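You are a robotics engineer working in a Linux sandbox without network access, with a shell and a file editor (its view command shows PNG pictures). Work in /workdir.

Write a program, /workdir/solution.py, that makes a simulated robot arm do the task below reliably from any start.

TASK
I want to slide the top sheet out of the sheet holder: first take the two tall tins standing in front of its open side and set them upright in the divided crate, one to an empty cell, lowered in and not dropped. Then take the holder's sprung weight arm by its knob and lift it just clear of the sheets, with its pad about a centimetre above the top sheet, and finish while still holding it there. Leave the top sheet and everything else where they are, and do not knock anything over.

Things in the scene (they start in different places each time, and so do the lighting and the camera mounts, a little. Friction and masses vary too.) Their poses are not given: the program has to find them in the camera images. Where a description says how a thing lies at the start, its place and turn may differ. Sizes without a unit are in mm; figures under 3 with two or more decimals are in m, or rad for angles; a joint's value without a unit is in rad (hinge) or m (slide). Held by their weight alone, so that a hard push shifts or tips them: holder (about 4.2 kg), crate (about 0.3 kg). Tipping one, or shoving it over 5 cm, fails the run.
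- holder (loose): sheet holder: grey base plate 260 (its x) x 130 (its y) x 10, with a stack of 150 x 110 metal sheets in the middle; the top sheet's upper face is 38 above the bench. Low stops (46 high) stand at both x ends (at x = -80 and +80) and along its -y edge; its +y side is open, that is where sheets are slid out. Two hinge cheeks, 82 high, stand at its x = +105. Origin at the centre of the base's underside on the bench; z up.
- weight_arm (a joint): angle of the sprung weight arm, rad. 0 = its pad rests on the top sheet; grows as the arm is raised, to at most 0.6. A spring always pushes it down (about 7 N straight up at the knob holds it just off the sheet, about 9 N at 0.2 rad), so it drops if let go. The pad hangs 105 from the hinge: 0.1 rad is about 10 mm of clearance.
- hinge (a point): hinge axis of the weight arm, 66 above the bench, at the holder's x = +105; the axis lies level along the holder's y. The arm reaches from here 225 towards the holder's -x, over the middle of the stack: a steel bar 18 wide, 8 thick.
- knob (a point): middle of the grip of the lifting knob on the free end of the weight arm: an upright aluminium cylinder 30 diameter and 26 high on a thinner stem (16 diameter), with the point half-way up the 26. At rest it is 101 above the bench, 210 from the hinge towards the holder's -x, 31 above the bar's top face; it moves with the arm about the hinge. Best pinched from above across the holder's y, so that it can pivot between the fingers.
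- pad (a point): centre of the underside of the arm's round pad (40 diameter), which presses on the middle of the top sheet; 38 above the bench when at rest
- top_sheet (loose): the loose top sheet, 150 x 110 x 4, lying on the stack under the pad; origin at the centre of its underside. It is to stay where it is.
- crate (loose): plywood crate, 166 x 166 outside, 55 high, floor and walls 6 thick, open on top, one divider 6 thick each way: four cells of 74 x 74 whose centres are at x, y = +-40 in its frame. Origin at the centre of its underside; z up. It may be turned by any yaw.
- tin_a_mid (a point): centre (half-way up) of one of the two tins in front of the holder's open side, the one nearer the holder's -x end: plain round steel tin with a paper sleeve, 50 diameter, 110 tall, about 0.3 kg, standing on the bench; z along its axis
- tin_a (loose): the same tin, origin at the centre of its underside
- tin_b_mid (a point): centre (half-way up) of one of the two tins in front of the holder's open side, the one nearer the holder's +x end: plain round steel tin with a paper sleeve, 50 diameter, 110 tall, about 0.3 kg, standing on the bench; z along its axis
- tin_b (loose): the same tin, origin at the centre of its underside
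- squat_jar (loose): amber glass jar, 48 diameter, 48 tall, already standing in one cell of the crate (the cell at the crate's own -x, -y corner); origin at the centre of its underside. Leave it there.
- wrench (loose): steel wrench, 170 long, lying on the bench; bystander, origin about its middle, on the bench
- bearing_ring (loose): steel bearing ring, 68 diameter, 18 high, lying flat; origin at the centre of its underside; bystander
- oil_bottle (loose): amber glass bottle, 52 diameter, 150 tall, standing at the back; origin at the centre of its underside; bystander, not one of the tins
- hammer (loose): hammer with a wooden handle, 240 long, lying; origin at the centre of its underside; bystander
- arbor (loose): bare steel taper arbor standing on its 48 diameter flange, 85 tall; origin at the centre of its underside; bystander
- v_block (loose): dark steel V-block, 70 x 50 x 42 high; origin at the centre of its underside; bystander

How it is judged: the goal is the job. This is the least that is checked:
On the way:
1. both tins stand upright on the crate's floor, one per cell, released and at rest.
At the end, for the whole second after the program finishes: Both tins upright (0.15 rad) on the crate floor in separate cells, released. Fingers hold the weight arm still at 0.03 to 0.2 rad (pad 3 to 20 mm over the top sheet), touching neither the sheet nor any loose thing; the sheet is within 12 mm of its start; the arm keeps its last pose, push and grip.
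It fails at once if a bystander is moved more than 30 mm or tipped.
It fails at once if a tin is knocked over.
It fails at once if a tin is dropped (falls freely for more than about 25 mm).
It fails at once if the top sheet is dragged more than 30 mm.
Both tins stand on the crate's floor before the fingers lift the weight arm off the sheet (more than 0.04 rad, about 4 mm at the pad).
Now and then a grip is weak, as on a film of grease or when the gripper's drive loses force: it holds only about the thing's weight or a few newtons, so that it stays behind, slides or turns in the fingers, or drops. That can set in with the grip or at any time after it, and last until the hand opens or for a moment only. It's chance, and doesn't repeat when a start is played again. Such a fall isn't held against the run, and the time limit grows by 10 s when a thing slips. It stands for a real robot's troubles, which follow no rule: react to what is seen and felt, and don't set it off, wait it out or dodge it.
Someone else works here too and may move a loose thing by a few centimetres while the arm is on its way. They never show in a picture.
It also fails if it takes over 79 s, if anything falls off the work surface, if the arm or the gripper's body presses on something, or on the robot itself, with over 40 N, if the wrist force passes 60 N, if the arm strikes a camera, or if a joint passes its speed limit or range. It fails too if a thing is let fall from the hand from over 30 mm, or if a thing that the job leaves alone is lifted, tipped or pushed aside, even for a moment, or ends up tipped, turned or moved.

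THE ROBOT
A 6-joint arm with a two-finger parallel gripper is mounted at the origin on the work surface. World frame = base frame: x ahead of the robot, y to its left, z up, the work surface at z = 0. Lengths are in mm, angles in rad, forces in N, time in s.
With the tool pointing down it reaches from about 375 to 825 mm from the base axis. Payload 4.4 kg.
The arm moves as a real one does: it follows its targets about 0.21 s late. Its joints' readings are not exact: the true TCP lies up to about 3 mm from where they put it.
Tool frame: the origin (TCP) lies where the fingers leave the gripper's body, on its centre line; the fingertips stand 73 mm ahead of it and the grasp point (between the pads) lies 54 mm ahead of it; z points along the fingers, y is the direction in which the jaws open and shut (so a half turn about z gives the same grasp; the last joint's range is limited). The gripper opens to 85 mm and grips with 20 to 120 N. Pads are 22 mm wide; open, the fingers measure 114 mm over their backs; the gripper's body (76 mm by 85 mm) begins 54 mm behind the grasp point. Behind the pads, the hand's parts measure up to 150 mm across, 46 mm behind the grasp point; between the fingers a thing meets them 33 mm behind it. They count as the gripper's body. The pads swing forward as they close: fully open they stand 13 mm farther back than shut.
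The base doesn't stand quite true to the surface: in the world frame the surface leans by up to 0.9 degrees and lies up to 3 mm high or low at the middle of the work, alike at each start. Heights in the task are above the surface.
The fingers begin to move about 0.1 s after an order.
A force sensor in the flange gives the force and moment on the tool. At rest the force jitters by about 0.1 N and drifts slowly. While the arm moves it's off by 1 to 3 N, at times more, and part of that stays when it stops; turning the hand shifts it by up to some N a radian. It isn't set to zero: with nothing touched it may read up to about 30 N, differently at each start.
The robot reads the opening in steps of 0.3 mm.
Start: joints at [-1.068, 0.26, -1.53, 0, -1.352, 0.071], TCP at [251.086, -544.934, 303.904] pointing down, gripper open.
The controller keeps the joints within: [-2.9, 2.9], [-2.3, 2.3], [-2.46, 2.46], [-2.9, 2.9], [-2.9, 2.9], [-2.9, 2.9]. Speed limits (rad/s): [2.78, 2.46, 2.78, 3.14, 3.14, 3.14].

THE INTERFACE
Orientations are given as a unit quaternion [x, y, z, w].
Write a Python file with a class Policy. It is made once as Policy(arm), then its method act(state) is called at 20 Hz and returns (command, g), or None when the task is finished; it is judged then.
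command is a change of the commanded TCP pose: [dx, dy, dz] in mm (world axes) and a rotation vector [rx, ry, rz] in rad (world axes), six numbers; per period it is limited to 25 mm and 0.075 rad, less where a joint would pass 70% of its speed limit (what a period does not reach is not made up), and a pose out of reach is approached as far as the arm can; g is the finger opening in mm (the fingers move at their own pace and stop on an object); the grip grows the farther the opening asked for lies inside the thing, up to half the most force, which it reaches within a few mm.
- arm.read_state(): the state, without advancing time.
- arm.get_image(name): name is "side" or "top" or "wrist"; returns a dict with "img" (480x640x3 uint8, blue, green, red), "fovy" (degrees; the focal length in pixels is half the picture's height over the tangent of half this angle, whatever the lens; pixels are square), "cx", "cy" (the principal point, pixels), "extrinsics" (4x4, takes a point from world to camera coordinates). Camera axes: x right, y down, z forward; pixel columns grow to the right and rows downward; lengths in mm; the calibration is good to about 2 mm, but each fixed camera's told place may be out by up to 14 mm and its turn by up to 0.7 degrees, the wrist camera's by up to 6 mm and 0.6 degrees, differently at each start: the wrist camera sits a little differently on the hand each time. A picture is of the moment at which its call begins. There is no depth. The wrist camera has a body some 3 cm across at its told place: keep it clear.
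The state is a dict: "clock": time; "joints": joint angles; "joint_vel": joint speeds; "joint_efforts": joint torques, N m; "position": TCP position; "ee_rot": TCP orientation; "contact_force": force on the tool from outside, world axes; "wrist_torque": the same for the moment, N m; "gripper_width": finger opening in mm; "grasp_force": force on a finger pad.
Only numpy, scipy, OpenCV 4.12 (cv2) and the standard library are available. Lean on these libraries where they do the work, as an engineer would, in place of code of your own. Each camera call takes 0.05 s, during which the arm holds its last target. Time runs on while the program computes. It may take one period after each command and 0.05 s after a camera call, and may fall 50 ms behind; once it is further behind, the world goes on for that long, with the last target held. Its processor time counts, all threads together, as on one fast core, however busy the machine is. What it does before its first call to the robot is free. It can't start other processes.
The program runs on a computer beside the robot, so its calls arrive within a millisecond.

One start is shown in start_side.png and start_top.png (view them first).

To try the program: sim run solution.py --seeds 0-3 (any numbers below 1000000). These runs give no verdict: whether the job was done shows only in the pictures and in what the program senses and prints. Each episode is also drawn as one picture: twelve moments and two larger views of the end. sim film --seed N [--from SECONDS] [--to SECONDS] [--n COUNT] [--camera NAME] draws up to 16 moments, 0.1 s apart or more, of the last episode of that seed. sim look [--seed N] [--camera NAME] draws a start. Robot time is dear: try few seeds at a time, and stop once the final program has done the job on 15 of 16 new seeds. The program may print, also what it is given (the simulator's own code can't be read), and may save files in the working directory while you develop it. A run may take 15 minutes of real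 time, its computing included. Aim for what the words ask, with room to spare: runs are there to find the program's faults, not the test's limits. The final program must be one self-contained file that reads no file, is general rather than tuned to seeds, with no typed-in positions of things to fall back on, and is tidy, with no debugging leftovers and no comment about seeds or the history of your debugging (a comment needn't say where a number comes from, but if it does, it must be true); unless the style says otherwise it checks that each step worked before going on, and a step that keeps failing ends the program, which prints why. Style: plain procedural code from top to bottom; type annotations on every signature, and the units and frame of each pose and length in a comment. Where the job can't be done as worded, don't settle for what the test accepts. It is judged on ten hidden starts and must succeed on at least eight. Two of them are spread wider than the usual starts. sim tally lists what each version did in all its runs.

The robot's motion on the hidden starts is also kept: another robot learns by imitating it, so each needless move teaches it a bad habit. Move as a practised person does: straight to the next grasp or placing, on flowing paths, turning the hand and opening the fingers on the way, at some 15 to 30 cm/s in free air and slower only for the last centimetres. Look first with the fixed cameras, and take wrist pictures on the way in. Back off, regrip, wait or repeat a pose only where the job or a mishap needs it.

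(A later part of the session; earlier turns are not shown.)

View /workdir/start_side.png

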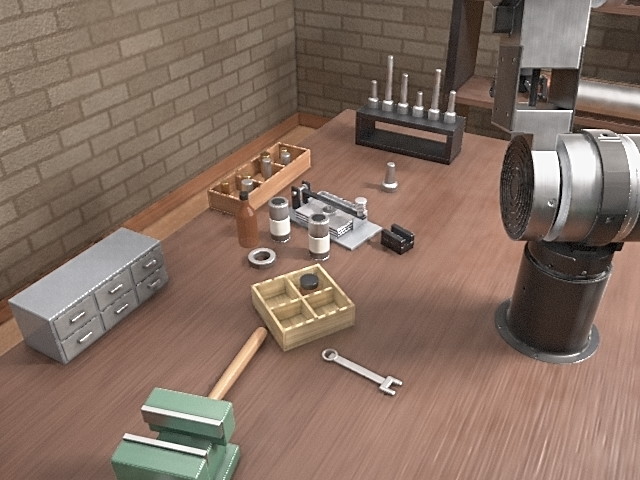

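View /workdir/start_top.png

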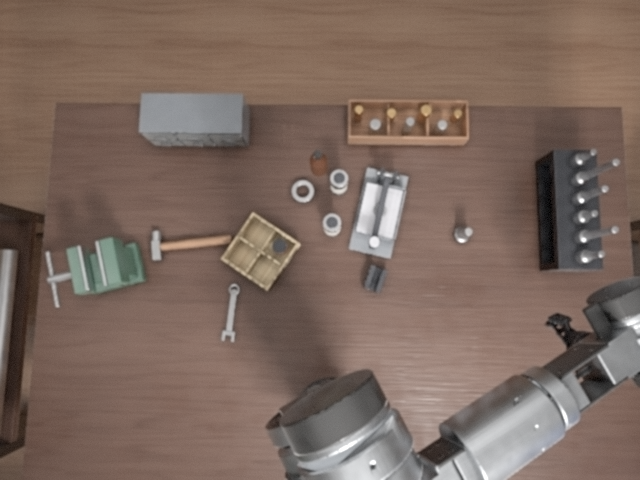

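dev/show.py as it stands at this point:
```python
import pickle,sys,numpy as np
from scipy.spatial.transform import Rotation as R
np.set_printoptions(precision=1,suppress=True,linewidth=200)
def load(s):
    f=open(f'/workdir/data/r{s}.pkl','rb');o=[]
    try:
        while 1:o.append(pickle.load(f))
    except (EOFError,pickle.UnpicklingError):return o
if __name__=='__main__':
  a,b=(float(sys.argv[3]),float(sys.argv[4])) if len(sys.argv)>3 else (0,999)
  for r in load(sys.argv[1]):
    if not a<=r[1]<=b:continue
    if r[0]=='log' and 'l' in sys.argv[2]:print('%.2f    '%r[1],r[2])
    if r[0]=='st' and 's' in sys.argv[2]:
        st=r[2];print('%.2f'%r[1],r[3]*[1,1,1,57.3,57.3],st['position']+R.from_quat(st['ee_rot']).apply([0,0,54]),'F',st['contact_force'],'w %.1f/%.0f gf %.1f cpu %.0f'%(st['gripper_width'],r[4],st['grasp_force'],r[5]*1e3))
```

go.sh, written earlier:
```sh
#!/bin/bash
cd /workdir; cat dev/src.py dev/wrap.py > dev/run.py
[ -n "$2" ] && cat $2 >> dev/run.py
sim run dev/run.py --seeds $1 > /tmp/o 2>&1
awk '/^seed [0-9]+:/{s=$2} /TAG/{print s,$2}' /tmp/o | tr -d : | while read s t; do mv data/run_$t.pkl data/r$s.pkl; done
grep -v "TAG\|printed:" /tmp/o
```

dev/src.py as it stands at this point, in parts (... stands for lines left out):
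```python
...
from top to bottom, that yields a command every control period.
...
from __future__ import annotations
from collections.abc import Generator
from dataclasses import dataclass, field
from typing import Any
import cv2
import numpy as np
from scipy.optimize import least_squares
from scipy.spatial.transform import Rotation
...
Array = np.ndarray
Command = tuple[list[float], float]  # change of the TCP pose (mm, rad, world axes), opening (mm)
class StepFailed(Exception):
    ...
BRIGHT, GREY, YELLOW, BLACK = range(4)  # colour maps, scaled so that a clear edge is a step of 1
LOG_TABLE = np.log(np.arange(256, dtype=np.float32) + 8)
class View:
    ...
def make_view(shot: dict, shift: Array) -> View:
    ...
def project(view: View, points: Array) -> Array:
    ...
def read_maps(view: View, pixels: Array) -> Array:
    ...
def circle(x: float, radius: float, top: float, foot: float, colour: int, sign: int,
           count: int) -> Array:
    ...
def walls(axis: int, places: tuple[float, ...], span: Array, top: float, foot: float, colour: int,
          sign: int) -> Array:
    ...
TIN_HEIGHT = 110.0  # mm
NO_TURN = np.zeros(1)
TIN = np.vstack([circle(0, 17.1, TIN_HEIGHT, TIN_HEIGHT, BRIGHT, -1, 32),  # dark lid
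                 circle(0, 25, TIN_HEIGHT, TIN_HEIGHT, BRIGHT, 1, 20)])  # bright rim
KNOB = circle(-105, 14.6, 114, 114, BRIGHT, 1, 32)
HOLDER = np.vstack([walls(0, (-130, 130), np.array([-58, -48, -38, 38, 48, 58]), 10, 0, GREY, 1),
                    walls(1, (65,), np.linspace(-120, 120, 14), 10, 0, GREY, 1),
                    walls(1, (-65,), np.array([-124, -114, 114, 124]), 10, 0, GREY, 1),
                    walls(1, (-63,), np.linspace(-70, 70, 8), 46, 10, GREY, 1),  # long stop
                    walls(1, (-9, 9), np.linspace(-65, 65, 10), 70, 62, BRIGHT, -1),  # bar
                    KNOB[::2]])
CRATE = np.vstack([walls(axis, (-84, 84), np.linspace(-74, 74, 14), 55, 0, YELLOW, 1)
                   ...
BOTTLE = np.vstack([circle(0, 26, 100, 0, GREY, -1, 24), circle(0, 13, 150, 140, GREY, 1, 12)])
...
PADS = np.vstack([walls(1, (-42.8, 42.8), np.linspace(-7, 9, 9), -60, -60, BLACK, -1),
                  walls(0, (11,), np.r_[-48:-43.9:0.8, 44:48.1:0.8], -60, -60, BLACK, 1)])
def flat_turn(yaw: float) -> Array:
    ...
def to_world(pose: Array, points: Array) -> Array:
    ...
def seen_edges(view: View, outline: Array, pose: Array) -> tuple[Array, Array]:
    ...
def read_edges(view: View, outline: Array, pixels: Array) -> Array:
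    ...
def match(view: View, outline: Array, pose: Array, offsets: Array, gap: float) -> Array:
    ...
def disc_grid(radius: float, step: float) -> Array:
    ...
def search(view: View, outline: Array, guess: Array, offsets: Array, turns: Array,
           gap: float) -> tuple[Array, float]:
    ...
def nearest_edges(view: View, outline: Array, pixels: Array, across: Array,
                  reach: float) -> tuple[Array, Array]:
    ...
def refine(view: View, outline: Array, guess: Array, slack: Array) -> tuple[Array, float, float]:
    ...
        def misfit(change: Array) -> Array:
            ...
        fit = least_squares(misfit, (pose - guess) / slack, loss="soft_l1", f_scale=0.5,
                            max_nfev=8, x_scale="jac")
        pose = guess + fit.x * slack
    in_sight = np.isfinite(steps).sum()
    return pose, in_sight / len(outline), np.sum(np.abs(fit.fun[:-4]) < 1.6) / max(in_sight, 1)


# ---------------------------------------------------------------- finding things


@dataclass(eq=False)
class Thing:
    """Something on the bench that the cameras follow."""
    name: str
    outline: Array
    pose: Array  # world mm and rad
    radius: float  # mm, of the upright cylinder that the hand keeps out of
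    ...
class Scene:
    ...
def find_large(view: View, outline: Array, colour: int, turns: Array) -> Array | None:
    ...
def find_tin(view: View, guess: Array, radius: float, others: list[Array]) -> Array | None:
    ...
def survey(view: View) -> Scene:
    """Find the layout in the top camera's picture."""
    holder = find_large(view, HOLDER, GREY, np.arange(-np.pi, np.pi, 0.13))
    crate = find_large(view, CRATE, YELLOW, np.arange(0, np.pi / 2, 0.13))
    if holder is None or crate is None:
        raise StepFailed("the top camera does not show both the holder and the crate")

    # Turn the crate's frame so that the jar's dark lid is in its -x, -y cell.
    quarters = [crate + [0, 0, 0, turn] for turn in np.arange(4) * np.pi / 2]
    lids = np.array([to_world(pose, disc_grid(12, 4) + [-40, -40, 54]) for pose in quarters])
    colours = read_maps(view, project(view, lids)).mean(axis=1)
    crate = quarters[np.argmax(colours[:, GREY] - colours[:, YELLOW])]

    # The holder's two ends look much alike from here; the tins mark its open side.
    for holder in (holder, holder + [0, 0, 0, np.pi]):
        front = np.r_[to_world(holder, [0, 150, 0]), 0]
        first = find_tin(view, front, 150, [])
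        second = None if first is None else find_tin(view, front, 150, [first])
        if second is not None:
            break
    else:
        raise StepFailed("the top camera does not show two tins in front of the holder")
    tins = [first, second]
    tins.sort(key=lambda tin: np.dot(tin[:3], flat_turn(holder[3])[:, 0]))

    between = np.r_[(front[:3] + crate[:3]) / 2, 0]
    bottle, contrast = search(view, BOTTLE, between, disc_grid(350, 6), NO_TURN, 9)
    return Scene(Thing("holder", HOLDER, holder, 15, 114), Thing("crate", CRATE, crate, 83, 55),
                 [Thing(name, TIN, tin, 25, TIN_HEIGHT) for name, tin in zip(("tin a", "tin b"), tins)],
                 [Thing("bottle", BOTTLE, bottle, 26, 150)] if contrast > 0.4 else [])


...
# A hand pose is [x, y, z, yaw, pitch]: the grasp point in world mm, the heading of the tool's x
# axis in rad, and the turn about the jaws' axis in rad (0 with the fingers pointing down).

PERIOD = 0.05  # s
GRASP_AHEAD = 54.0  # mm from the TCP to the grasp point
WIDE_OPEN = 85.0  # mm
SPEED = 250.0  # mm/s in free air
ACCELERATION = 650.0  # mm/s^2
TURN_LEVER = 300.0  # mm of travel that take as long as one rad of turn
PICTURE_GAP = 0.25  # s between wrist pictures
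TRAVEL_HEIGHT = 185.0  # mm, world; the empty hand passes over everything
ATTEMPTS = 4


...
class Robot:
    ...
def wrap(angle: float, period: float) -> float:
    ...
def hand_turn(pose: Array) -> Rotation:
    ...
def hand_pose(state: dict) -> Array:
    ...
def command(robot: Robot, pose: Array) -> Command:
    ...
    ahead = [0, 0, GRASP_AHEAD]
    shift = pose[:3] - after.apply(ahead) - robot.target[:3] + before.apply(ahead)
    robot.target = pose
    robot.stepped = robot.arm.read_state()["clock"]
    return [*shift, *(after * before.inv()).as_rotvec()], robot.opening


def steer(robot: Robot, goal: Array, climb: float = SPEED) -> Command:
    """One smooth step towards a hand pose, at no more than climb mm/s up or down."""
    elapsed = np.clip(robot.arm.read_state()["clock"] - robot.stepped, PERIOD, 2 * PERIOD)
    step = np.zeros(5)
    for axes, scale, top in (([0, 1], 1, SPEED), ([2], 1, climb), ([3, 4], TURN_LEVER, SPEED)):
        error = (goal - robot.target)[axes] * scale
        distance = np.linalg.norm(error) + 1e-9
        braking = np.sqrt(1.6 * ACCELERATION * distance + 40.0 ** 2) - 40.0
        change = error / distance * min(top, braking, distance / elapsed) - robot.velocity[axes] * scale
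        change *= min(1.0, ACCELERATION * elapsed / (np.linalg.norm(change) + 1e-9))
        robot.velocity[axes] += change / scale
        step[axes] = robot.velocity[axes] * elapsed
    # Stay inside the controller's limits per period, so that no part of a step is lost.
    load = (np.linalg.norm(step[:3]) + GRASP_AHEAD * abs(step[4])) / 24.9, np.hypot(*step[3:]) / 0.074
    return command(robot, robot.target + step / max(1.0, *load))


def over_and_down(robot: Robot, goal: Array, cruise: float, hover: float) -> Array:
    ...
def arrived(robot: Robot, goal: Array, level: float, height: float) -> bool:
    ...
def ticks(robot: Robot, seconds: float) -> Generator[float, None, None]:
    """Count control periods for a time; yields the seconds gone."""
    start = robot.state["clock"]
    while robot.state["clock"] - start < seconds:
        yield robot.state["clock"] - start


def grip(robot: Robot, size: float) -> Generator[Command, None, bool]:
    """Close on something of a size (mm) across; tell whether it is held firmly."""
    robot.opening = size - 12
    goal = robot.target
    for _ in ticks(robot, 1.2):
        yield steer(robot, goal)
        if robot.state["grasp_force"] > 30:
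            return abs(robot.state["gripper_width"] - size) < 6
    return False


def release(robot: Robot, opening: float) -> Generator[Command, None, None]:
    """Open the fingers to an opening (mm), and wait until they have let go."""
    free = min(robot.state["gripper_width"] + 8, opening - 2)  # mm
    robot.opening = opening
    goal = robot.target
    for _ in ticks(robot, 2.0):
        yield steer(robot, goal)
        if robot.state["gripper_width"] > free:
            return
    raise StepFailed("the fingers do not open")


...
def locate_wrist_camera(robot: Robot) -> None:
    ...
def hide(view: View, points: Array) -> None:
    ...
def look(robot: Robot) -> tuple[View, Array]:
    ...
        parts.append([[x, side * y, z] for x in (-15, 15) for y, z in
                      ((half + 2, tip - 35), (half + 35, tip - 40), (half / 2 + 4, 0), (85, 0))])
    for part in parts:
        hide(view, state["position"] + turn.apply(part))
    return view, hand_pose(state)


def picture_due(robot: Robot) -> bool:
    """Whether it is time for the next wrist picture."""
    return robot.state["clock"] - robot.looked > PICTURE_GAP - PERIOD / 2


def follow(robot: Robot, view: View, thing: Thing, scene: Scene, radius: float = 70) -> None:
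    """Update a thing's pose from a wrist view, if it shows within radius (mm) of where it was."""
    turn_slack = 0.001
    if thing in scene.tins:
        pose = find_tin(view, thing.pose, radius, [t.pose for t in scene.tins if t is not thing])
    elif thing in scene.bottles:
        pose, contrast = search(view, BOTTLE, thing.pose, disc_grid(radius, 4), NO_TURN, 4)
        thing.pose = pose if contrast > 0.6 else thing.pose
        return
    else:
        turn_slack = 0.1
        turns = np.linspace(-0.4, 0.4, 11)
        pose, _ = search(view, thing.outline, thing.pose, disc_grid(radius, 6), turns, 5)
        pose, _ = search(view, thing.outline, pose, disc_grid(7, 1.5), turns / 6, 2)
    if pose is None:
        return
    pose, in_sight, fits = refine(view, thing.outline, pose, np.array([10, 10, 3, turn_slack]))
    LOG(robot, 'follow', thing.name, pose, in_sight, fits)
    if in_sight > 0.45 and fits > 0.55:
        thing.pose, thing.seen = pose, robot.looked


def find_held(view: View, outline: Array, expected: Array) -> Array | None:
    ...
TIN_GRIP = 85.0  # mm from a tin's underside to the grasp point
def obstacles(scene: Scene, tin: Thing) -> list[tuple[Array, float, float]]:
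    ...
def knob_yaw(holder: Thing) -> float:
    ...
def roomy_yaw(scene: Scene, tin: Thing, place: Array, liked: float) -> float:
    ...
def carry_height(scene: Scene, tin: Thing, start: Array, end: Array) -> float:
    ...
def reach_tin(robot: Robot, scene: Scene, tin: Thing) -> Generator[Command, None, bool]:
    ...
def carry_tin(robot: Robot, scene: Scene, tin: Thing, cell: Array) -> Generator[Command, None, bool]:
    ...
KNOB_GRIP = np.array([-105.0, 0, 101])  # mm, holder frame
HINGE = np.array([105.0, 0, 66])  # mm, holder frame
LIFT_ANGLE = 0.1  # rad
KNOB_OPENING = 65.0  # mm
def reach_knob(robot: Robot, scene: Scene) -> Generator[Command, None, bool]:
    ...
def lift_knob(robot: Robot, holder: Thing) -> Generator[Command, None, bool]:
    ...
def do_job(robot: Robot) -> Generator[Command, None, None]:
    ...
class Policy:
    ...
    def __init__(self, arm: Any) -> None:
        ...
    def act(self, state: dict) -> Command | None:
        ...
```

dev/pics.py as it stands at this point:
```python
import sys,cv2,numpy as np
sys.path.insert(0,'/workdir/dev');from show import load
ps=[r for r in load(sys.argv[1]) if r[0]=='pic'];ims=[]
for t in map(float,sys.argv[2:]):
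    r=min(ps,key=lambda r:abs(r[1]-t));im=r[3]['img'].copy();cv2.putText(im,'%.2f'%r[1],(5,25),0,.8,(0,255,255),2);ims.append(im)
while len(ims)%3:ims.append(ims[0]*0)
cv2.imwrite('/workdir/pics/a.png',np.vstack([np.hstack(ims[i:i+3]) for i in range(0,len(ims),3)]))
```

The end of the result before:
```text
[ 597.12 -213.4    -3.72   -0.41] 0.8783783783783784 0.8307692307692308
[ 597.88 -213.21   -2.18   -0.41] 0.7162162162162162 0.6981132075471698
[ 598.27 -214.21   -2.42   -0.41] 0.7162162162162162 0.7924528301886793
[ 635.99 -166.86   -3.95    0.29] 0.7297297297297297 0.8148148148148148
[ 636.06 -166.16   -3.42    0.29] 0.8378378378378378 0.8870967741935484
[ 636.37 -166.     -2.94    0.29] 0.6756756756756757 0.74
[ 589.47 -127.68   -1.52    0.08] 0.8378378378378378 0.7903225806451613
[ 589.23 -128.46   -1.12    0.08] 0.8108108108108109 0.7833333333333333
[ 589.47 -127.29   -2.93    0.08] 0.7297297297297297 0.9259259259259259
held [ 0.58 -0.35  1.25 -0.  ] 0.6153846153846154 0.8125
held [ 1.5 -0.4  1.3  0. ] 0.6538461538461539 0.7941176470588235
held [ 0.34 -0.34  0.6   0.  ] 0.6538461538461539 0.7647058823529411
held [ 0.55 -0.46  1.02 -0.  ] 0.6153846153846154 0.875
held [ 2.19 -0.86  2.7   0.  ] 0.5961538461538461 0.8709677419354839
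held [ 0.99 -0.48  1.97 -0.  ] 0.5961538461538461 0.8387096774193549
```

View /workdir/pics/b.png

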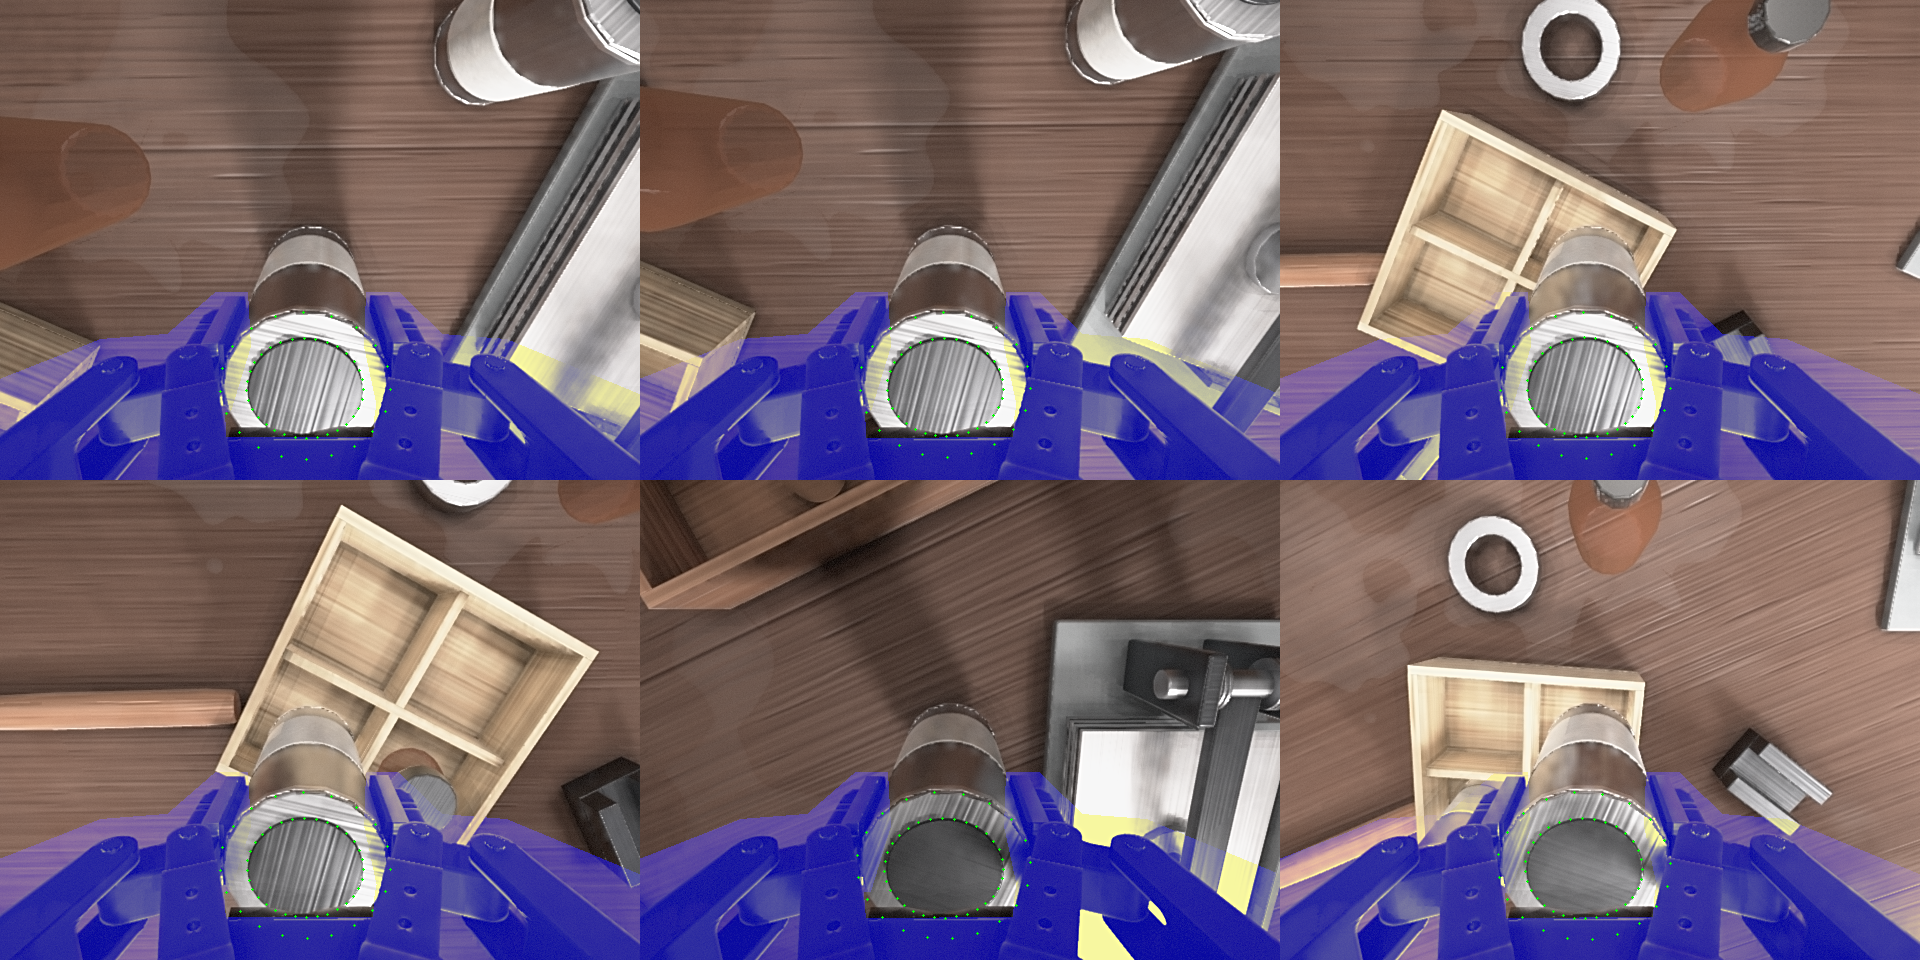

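```bash
cd /workdir; python3 - <<'E'
s=open('dev/src.py').read()
a=s.index("def grip(");b=s.index("def release(")
s=s[:a]+'''def grip(robot: Robot, size: float) -> Generator[Command, None, bool]:
    """Close lightly on something of a size (mm) across; tell whether the pads bear on it.

    The pads swing forward under load, so a hard squeeze would press the thing into its support.
    """
    robot.opening = size - 0.55
    goal = robot.target
    for gone in ticks(robot, 1.2):
        yield steer(robot, goal)
        if robot.state["grasp_force"] > 7 and robot.state["gripper_width"] < size + 1:
            return True
        if gone > 0.6:
            robot.opening -= 0.2
    return False


'''+s[b:]
s=s.replace('''def steer(robot: Robot, goal: Array, climb: float = SPEED)''','''def halt(robot: Robot) -> Command:
    """Stop going up or down, and take back what the arm has not yet followed."""
    robot.velocity[:] = 0
    height = robot.target[2] + np.clip(hand_pose(robot.state)[2] - robot.target[2], -20, 20)
    return command(robot, np.r_[robot.target[:2], height, robot.target[3:]])


def steer(robot: Robot, goal: Array, climb: float = CLIMB_SPEED)''')
s=s.replace("ACCELERATION = 650.0","CLIMB_SPEED = 190.0  # mm/s up and down\nACCELERATION = 600.0")
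a=s.index("def follow(");b=s.index("class Policy")
s=s[:a]+'''def follow(robot: Robot, view: View, scene: Scene, thing: Thing, radius: float = 70) -> None:
    """Update a thing's pose from a wrist view, if it shows within radius (mm) of where it was."""
    pixel = project(view, thing.pose[:3] + [0, 0, thing.height / 2])
    if np.any(np.abs(pixel - [320, 240]) > [400, 320]):
        return
    turn_slack = 0.001  # rad
    if thing in scene.bottles:
        pose, contrast = search(view, BOTTLE, thing.pose, disc_grid(radius, 4), NO_TURN, 4)
        thing.pose = pose if contrast > 0.6 else thing.pose
        return
    if thing in scene.tins:
        others = [tin.pose for tin in scene.tins if tin is not thing]
        pose = find_tin(view, thing.pose, radius, others + [to_world(scene.crate.pose, JAR_CELL)])
        if pose is None:
            return
    else:
        turn_slack = 0.1
        turns = np.linspace(-0.4, 0.4, 11)
        pose, _ = search(view, thing.outline, thing.pose, disc_grid(radius, 6), turns, 5)
        pose, _ = search(view, thing.outline, pose, disc_grid(7, 1.5), turns / 6, 2)
    pose, in_sight, fits = refine(view, thing.outline, pose, np.array([10, 10, 3, turn_slack]))
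    LOG(robot, 'follow', thing.name, pose, in_sight, fits)
    if fits > 0.6 and in_sight * fits > 0.35:
        thing.pose, thing.seen = pose, robot.looked


def stale(robot: Robot, thing: Thing) -> bool:
    """Whether the last few wrist pictures have all missed a thing."""
    return robot.state["clock"] - thing.seen > 3 * PICTURE_GAP


def find_held(view: View, outline: Array, expected: Array) -> Array | None:
    """Pose of a thing between the fingers, which may have slid down from its expected pose."""
    offsets = np.vstack([disc_grid(6, 2) + [0, 0, z] for z in np.arange(8, -46, -2)])
    pose, _ = search(view, outline, expected, offsets, NO_TURN, 1.2)
    pose, in_sight, fits = refine(view, outline, pose, np.array([3, 3, 3, 0.001]))
    LOG(None, 'held', pose - expected, in_sight, fits)
    return pose if in_sight > 0.3 and fits > 0.55 else None


# ---------------------------------------------------------------- the tins

TIN_WIDTH = 50.0  # mm
TIN_GRIP = 87.0  # mm from a tin's underside to the grasp point
FREE_CELLS = np.array([[40.0, -40, 6], [-40, 40, 6], [40, 40, 6]])  # mm, floors in the crate frame


def obstacles(scene: Scene, tin: Thing) -> list[tuple[Array, float, float]]:
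    """Tall things other than the tin: place (x, y), radius and top, in world mm."""
    tall = [(thing.pose[:2], thing.radius, thing.pose[2] + thing.height)
            for thing in scene.tins + scene.bottles if thing is not tin]
    knob_and_cheeks = ((-105, 15, 114), (105, 35, 82))
    return tall + [(to_world(scene.holder.pose, [x, 0, 0])[:2], radius, top)
                   for x, radius, top in knob_and_cheeks]


def knob_yaw(holder: Thing) -> float:
    """The hand's yaw (rad) with its jaws across the holder and its camera away from the base."""
    bearing = np.arctan2(holder.pose[1], holder.pose[0])
    return bearing + wrap(holder.pose[3] - bearing, np.pi)


def roomy_yaw(scene: Scene, tin: Thing, place: Array, liked: float) -> float:
    """The yaw (rad) nearest the liked one that leaves the open fingers room at place (world mm)."""
    yaws = liked + np.linspace(-1.5, 1.5, 61)
    jaws = np.c_[-np.sin(yaws), np.cos(yaws)]
    cost = 8 * np.abs(yaws - liked)
    cost[np.abs(yaws - np.arctan2(place[1], place[0])) > 2.3] = np.inf  # the last joint's range
    for centre, radius, _ in obstacles(scene, tin):
        offset = centre - place[:2]
        nearest = np.clip(jaws @ offset, -55, 55)[:, None] * jaws
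        room = np.linalg.norm(offset - nearest, axis=1) - radius - 18  # mm
        cost += np.maximum(25 - room, 0) ** 2 / 10
    return float(yaws[np.argmin(cost)])


def carry_height(scene: Scene, tin: Thing, start: Array, end: Array) -> float:
    """Height (world mm) for the tin's underside on a straight way from start to end (world mm)."""
    way = end[:2] - start[:2]
    height = scene.crate.pose[2] + scene.crate.height
    for centre, radius, top in obstacles(scene, tin):
        share = np.dot(centre - start[:2], way) / (np.dot(way, way) + 1e-9)
        aside = np.linalg.norm(centre - start[:2] - way * min(share, 1))
        if share > 0 and aside < radius + (60 if top > 130 else 42):
            height = max(height, top)
    return height + 28


def cell_of(scene: Scene, tin: Thing) -> Array | None:
    """The cell (mm, crate frame) on whose floor the tin stands, if any."""
    place = (tin.pose[:3] - scene.crate.pose[:3]) @ flat_turn(scene.crate.pose[3])
    return next((cell for cell in FREE_CELLS if np.all(np.abs(place - cell) < [17, 17, 10])), None)


def choose_cell(scene: Scene, tin: Thing) -> Array:
    """The cell (mm, crate frame) farthest from the other tin, so neither is in the other's way."""
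    other = next(thing for thing in scene.tins if thing is not tin)
    return max(FREE_CELLS[:2],
               key=lambda cell: np.linalg.norm(to_world(scene.crate.pose, cell) - other.pose[:3]))


def reach_tin(robot: Robot, scene: Scene, tin: Thing) -> Generator[Command, None, bool]:
    """Bring the open fingers down around a standing tin, following it on the way."""
    robot.opening = WIDE_OPEN
    liked = knob_yaw(scene.holder)
    yaw = roomy_yaw(scene, tin, tin.pose, liked)
    for _ in ticks(robot, 6.0):
        hover = tin.pose[2] + TIN_HEIGHT + 22  # mm, world
        away = np.linalg.norm(robot.target[:2] - tin.pose[:2])  # mm
        if picture_due(robot) and away < 260:
            view, _ = look(robot)
            follow(robot, view, scene, tin, 100 if stale(robot, tin) and away < 10 else 70)
            if robot.target[2] > hover + 20:
                for thing in scene.tins + scene.bottles + [scene.holder]:
                    if thing is not tin:
                        follow(robot, view, scene, thing, 50)
                yaw = roomy_yaw(scene, tin, tin.pose, liked)
        goal = np.r_[tin.pose[:3] + [0, 0, TIN_GRIP], yaw, 0]
        if stale(robot, tin) and robot.target[2] > hover - 3:
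            goal[2] = TRAVEL_HEIGHT
        elif arrived(robot, goal, 3, 7):
            return True
        yield steer(robot, over_and_down(robot, goal, TRAVEL_HEIGHT, hover))
    return False


def watch_tin(robot: Robot, scene: Scene, tin: Thing, hang: Array) -> Array:
    """Look at the held tin and the crate; returns how the tin now hangs.

    The hang runs from the grasp point to the tin's underside: mm, z up, x along the hand's yaw.
    """
    view, hand = look(robot)
    held = find_held(view, TIN, np.r_[to_world(hand, hang), 0])
    if held is not None:
        hang = (held[:3] - hand[:3]) @ flat_turn(hand[3])
    tin.pose = np.r_[to_world(hand, hang), 0]
    hide(view, to_world(tin.pose, np.vstack([disc_grid(28, 4) + [0, 0, z] for z in (0, 110)])))
    placed = [(other, cell_of(scene, other)) for other in scene.tins if other is not tin]
    follow(robot, view, scene, scene.crate)
    for other, cell in placed:
        if cell is not None:
            other.pose = np.r_[to_world(scene.crate.pose, cell), 0]
    return hang


def carry_tin(robot: Robot, scene: Scene, tin: Thing) -> Generator[Command, None, bool]:
    """Lift the gripped tin, carry it to a cell and lower it; tell whether it was set down.

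    A tin that slides as it is lifted is set down where it was, for a fresh grip.
    """
    hand = hand_pose(robot.state)
    origin = np.r_[hand[:2], tin.pose[2]]  # world mm
    hang = origin - hand[:3]
    first_hang = hang[2]
    cell = choose_cell(scene, tin)
    yaw = roomy_yaw(scene, tin, to_world(scene.crate.pose, cell), robot.target[3])
    light = robot.opening  # mm
    lifted = put_back = False
    forces = []  # N, world z
    for _ in ticks(robot, 9.0):
        hand = hand_pose(robot.state)
        if robot.state["gripper_width"] < TIN_WIDTH - 4:
            tin.pose = np.r_[to_world(hand, hang)[:2], origin[2], 0]
            return False
        floor = origin if put_back else to_world(scene.crate.pose, cell)
        height = hand[2] + hang[2] - floor[2]  # mm of air under the tin
        landing = height < 30 and np.linalg.norm(hand[:2] - floor[:2]) < 20
        if picture_due(robot, PICTURE_GAP if lifted else 0.15) and not (landing and height < 20):
            hang = watch_tin(robot, scene, tin, hang)
            LOG(robot, 'hang', hang)
            if not lifted and hang[2] < first_hang - 6:
                put_back, yaw = True, robot.target[3]
            lifted = lifted or (tin.pose[2] > origin[2] + 10 and not put_back)
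            floor = origin if put_back else to_world(scene.crate.pose, cell)

        # A light grip lets the tin give in the fingers while it touches the bench or the crate.
        if landing:
            robot.opening = light + 0.2
        elif hand[2] + hang[2] > origin[2] + 1:
            robot.opening = TIN_WIDTH - 12

        goal = np.r_[floor - flat_turn(yaw) @ hang - [0, 0, 6], yaw, 0]
        force = robot.state["contact_force"][2]
        touched = landing and height < 12 and force > np.median(forces[-5:]) + 3
        if touched or (landing and hand[2] < goal[2] + 1.5):
            LOG(robot, 'touch', height, force - np.median(forces[-5:]), robot.state["grasp_force"])
            yield halt(robot)
            tin.pose = np.r_[to_world(hand, hang), 0]
            return True
        forces.append(force)

        hover = scene.crate.pose[2] + scene.crate.height + 12 - hang[2]
        cruise = carry_height(scene, tin, robot.target, floor) - hang[2]
        if put_back:
            way = np.r_[robot.target[:2], goal[2:]]
        elif not lifted:
            way = np.r_[robot.target[:2], cruise, robot.target[3:]]
        else:
            if stale(robot, scene.crate) and robot.target[2] > hover - 3:
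                goal[2] = cruise
            way = over_and_down(robot, goal, cruise, hover)
        sink = min(CLIMB_SPEED, 12 + 5 * max(robot.target[2] - goal[2] - 7, 0))  # mm/s
        yield steer(robot, way, sink if way[2] < robot.target[2] else CLIMB_SPEED)
    raise StepFailed(f"found no way to set {tin.name} down")


def stands_free(robot: Robot, tin: Thing) -> bool:
    """Whether the tin just let go stands where it was set down."""
    view, _ = look(robot)
    pose = find_held(view, TIN, tin.pose)
    if pose is None or np.linalg.norm(pose[:3] - tin.pose[:3]) > 8:
        return False
    tin.seen = robot.looked
    return True


def seek_tin(robot: Robot, scene: Scene, tin: Thing) -> Generator[Command, None, None]:
    """Find a tin that is not where it should be, from above where it was last."""
    goal = np.r_[tin.pose[:2], TRAVEL_HEIGHT + 50, robot.target[3], 0]
    tin.seen = -np.inf
    for _ in ticks(robot, 3.0):
        if picture_due(robot):
            view, _ = look(robot)
            follow(robot, view, scene, tin, 130)
            if not stale(robot, tin):
                follow(robot, view, scene, scene.crate)
                return
        yield steer(robot, over_and_down(robot, goal, TRAVEL_HEIGHT, TRAVEL_HEIGHT))
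    raise StepFailed(f"{tin.name} is nowhere to be seen standing")


def stow_tin(robot: Robot, scene: Scene, tin: Thing) -> Generator[Command, None, None]:
    """Get one tin to stand in a cell of the crate."""
    for _ in range(ATTEMPTS):
        known = yield from reach_tin(robot, scene, tin)
        if known:
            if (yield from grip(robot, TIN_WIDTH)):
                known = yield from carry_tin(robot, scene, tin)
            yield from release(robot, WIDE_OPEN)
        if not (known and stands_free(robot, tin)):
            LOG(robot, 'SEEK')
            yield from seek_tin(robot, scene, tin)
        if cell_of(scene, tin) is not None:
            return
        LOG(robot, 'RETRY')
    raise StepFailed(f"{tin.name} is still not in the crate after {ATTEMPTS} tries")


# ---------------------------------------------------------------- the weight arm

KNOB_WIDTH = 30.0  # mm
KNOB_OPENING = 65.0  # mm
KNOB_GRIP = np.array([-105.0, 0, 101])  # mm, holder frame
HINGE = np.array([105.0, 0, 66])  # mm, holder frame
KNOB_LEVER = 210.0  # mm from the hinge
LIFT_ANGLE = 0.1  # rad, for 10 mm under the pad


def reach_knob(robot: Robot, scene: Scene) -> Generator[Command, None, bool]:
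    """Bring the open fingers down around the knob, following the holder on the way."""
    holder = scene.holder
    for _ in ticks(robot, 6.0):
        knob = to_world(holder.pose, KNOB_GRIP)
        hover = knob[2] + 42  # mm, world
        away = np.linalg.norm(robot.target[:2] - knob[:2])  # mm
        if away < 150:
            robot.opening = KNOB_OPENING
        if picture_due(robot) and away < 260:
            view, _ = look(robot)
            follow(robot, view, scene, holder, 100 if stale(robot, holder) and away < 10 else 70)
            pose, in_sight, fits = refine(view, KNOB, holder.pose, np.array([3, 3, 0.01, 0.0001]))
            LOG(robot, 'knob', pose - holder.pose, in_sight, fits)
            if away < 30 and in_sight * fits > 0.5:
                holder.pose = pose
        goal = np.r_[to_world(holder.pose, KNOB_GRIP), knob_yaw(holder), 0]
        if stale(robot, holder) and robot.target[2] > hover - 3:
            goal[2] = TRAVEL_HEIGHT
        elif arrived(robot, goal, 2, 5):
            return True
        yield steer(robot, over_and_down(robot, goal, TRAVEL_HEIGHT, hover))
    return False


def swing(robot: Robot, holder: Thing, angle: float, seconds: float,
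          push_limit: float) -> Generator[Command, None, None]:
    """Turn the hand up about the hinge by an angle (rad); stop if world z force passes a limit (N)."""
    start = robot.target
    hinge = to_world(holder.pose, HINGE)
    axis = flat_turn(holder.pose[3])[:, 1]
    for share in (1 - np.cos(np.linspace(0, np.pi, round(seconds / PERIOD) + 1)[1:])) / 2:
        if robot.state["contact_force"][2] > push_limit:
            yield halt(robot)
            return
        place = hinge + Rotation.from_rotvec(share * angle * axis).apply(start[:3] - hinge)
        pitch = start[4] + share * angle * np.cos(start[3] - holder.pose[3])
        yield command(robot, np.r_[place, start[3], pitch])


def lift_knob(robot: Robot, holder: Thing, free_force: float) -> Generator[Command, None, bool]:
    """Swing the gripped knob up; if it does not come up and stay up, lower it and say so.

    free_force is the world z force (N) read with the hand empty.
    """
    start = hand_pose(robot.state)
    view, _ = look(robot)
    resting = find_held(view, KNOB, holder.pose)
    resting = holder.pose if resting is None else resting
    yield halt(robot)
    robot.opening = KNOB_WIDTH - 12
    yield from swing(robot, holder, LIFT_ANGLE, 0.7, np.inf)

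    # Once the hand is still, two pictures in a row must show the knob where it was in the fingers.
    goal = robot.target
    sag, sound = 0.0, 0  # mm, count
    for _ in ticks(robot, 2.5):
        if picture_due(robot):
            view, hand = look(robot)
            expected = resting + np.r_[hand[:3] - start[:3], 0]
            held = find_held(view, KNOB, expected)
            pull = free_force - robot.state["contact_force"][2]  # N
            if held is not None:
                sag = expected[2] - held[2]
            LOG(robot, 'hold', sag, pull, hand - start, np.abs(robot.state["joint_vel"]).max())
            if sag > 5 or robot.state["gripper_width"] < KNOB_WIDTH - 4:
                break
            still = arrived(robot, goal, 3, 3) and np.abs(robot.state["joint_vel"]).max() < 0.02
            sound = sound + 1 if still and pull > 4.5 and robot.state["grasp_force"] > 20 else 0
            if sound == 2:
                return True
        yield steer(robot, goal)
    raised = max(LIFT_ANGLE - max(sag, 0) / KNOB_LEVER, 0)  # rad
    robot.opening = KNOB_WIDTH - 0.5
    yield from swing(robot, holder, -raised, 0.1 + 9 * raised, free_force + 3)
    return False


def hold_weight_arm(robot: Robot, scene: Scene) -> Generator[Command, None, None]:
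    """Lift the weight arm by its knob until its pad is clear of the sheets, and keep hold."""
    for _ in range(ATTEMPTS):
        if not (yield from reach_knob(robot, scene)):
            continue
        free_force = robot.state["contact_force"][2]  # N
        gripped = yield from grip(robot, KNOB_WIDTH)
        if gripped and (yield from lift_knob(robot, scene.holder, free_force)):
            return
        LOG(robot, 'RETRY knob')
        yield from release(robot, KNOB_OPENING)
    raise StepFailed(f"the weight arm is still not held up after {ATTEMPTS} tries")


# ---------------------------------------------------------------- the job


def do_job(robot: Robot) -> Generator[Command, None, None]:
    """The whole job, as a stream of commands."""
    scene = survey(make_view(robot.arm.get_image("top"), np.zeros(3)))
    locate_wrist_camera(robot)
    LOG(robot, 'shift', robot.camera_shift)
    for tin in scene.tins:
        yield from stow_tin(robot, scene, tin)
    yield from hold_weight_arm(robot, scene)
    print("Done: both tins stand in the crate and the weight arm is held clear of the sheets.")


'''+s[b:]
s=s.replace('''def picture_due(robot: Robot) -> bool:
    """Whether it is time for the next wrist picture."""
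    return robot.state["clock"] - robot.looked > PICTURE_GAP - PERIOD / 2''','''def picture_due(robot: Robot, gap: float = PICTURE_GAP) -> bool:
    """Whether the last wrist picture is gap seconds old."""
    return robot.state["clock"] - robot.looked > gap - PERIOD / 2''')
s=s.replace("disc_grid(12, 4) + [-40, -40, 54]","disc_grid(12, 4) + JAR_CELL + [0, 0, 48]")
s=s.replace("# ---------------------------------------------------------------- finding things\n","# ---------------------------------------------------------------- finding things\n\nJAR_CELL = np.array([-40.0, -40, 6])  # mm, its floor in the crate frame\n")
open('dev/src.py','w').write(s)
E
cat > dev/sum.py <<'E'
import sys;sys.path.insert(0,'/workdir/dev')
from show import *
for s in sys.argv[1:]:
    o=load(s);print('== seed',s,'maxcpu %.0f'%max(r[5]*1e3 for r in o if r[0]=='st' and r[1]>0))
    last={}
    for r in o:
        if r[0]!='log':continue
        w=r[2].split()
        if w[0] in('touch','SEEK','RETRY','hold','LYING'):print('  %.2f'%r[1],r[2])
        if w[0]=='follow':
            nm=r[2][7:r[2].index('[')];p=np.array(r[2][r[2].index('[')+1:r[2].index(']')].split(),float);a,b=map(float,w[-2:])
            if b>.6 and a*b>.35:
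                if nm in last and np.linalg.norm(p[:2]-last[nm][:2])>7:print('  %.2f'%r[1],'JUMP',nm,p-last[nm],a,b)
                last[nm]=p
E
dev/go.sh 0-3; python3 dev/sum.py 0 1 2 3
```

```text
seed 0: ran (21.94 s, 0.14 s of it while the program computed)
  peaks (forces smoothed over 0.04 s; joint_speed as a share of its limit): {'wrist_N': 36.02, 'joint_speed': 0.21}
    Done: both tins stand in the crate and the weight arm is held clear of the sheets.
seed 1: ran (19.4 s, 0.15 s of it while the program computed)
  peaks (forces smoothed over 0.04 s; joint_speed as a share of its limit): {'wrist_N': 29.5, 'joint_speed': 0.2}
    Done: both tins stand in the crate and the weight arm is held clear of the sheets.
seed 2: ran (19.19 s, 0.14 s of it while the program computed)
  peaks (forces smoothed over 0.04 s; joint_speed as a share of its limit): {'wrist_N': 37.59, 'joint_speed': 0.21}
    Done: both tins stand in the crate and the weight arm is held clear of the sheets.
seed 3: ran (20.38 s, 0.13 s of it while the program computed)
  peaks (forces smoothed over 0.04 s; joint_speed as a share of its limit): {'wrist_N': 42.55, 'joint_speed': 0.2}
    Done: both tins stand in the crate and the weight arm is held clear of the sheets.
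seed 0 drawn, picture: /workdir/pics/film_49_0.png
seed 1 drawn, picture: /workdir/pics/film_49_1.png
seed 2 drawn, picture: /workdir/pics/film_49_2.png
seed 3 drawn, picture: /workdir/pics/film_49_3.png
4 run
== seed 0 maxcpu 53
  7.74 touch 1.95 11.50 13.36
  15.34 touch 1.10 5.12 13.52
  19.59 hold -3.89 5.17 [-1.29 -1.57 12.23 -0.    0.08] 0.24
  19.84 hold -5.20 5.61 [ 0.1  -2.34 15.6  -0.    0.1 ] 0.03
  20.09 hold -5.55 7.79 [ 0.46 -2.41 17.22 -0.    0.1 ] 0.04
  20.34 hold -6.06 6.71 [ 2.36 -2.26 20.08 -0.    0.1 ] 0.00
  20.59 hold -6.25 6.72 [ 2.35 -2.26 20.05 -0.    0.1 ] 0.00
== seed 1 maxcpu 56
  6.85 touch 2.12 23.51 13.33
  7.75 JUMP tin a  [ -3.2 297.6   5.6   0. ] 1.0 0.85
  12.95 touch 0.28 12.31 13.19
  17.30 hold -3.34 5.60 [-0.72  0.31 13.45 -0.    0.08] 0.23
  17.55 hold -4.09 7.56 [ 2.3   0.72 17.23 -0.    0.1 ] 0.03
  17.80 hold -4.53 7.98 [ 2.86  0.9  19.43 -0.    0.1 ] 0.02
  18.05 hold -5.27 7.54 [ 3.03  0.95 19.91 -0.    0.1 ] 0.00
== seed 2 maxcpu 55
  6.89 touch 1.31 3.61 12.72
  7.84 JUMP tin a  [-21.3 247.3   5.1   0. ] 1.0 0.88
  12.49 touch 2.21 30.10 14.10
  16.84 hold -4.26 5.03 [-1.15 -0.07 12.4  -0.01  0.08] 0.22
  17.09 hold -5.44 7.09 [ 1.15  0.01 15.92 -0.01  0.1 ] 0.03
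  17.34 hold -6.43 5.93 [ 2.01  0.12 18.95 -0.    0.11] 0.02
  17.59 hold -6.21 7.50 [ 2.36  0.27 19.3  -0.    0.1 ] 0.00
  17.84 hold -6.24 7.28 [ 2.38  0.31 19.29 -0.    0.1 ] 0.00
== seed 3 maxcpu 62
  7.13 touch 2.76 32.62 15.53
  8.48 JUMP tin a  [ 24.6 402.2   5.    0. ] 0.94 0.88
  13.68 touch 0.22 14.27 13.36
  18.28 hold -4.55 5.49 [-1.21  1.06 13.45 -0.    0.08] 0.22
  18.53 hold -5.53 7.89 [ 1.96  1.75 17.78 -0.    0.1 ] 0.02
  18.78 hold -7.12 9.03 [ 2.41  1.95 19.59 -0.    0.1 ] 0.02
  19.03 hold -6.61 7.59 [ 2.6   2.02 20.19  0.    0.1 ] 0.00
```

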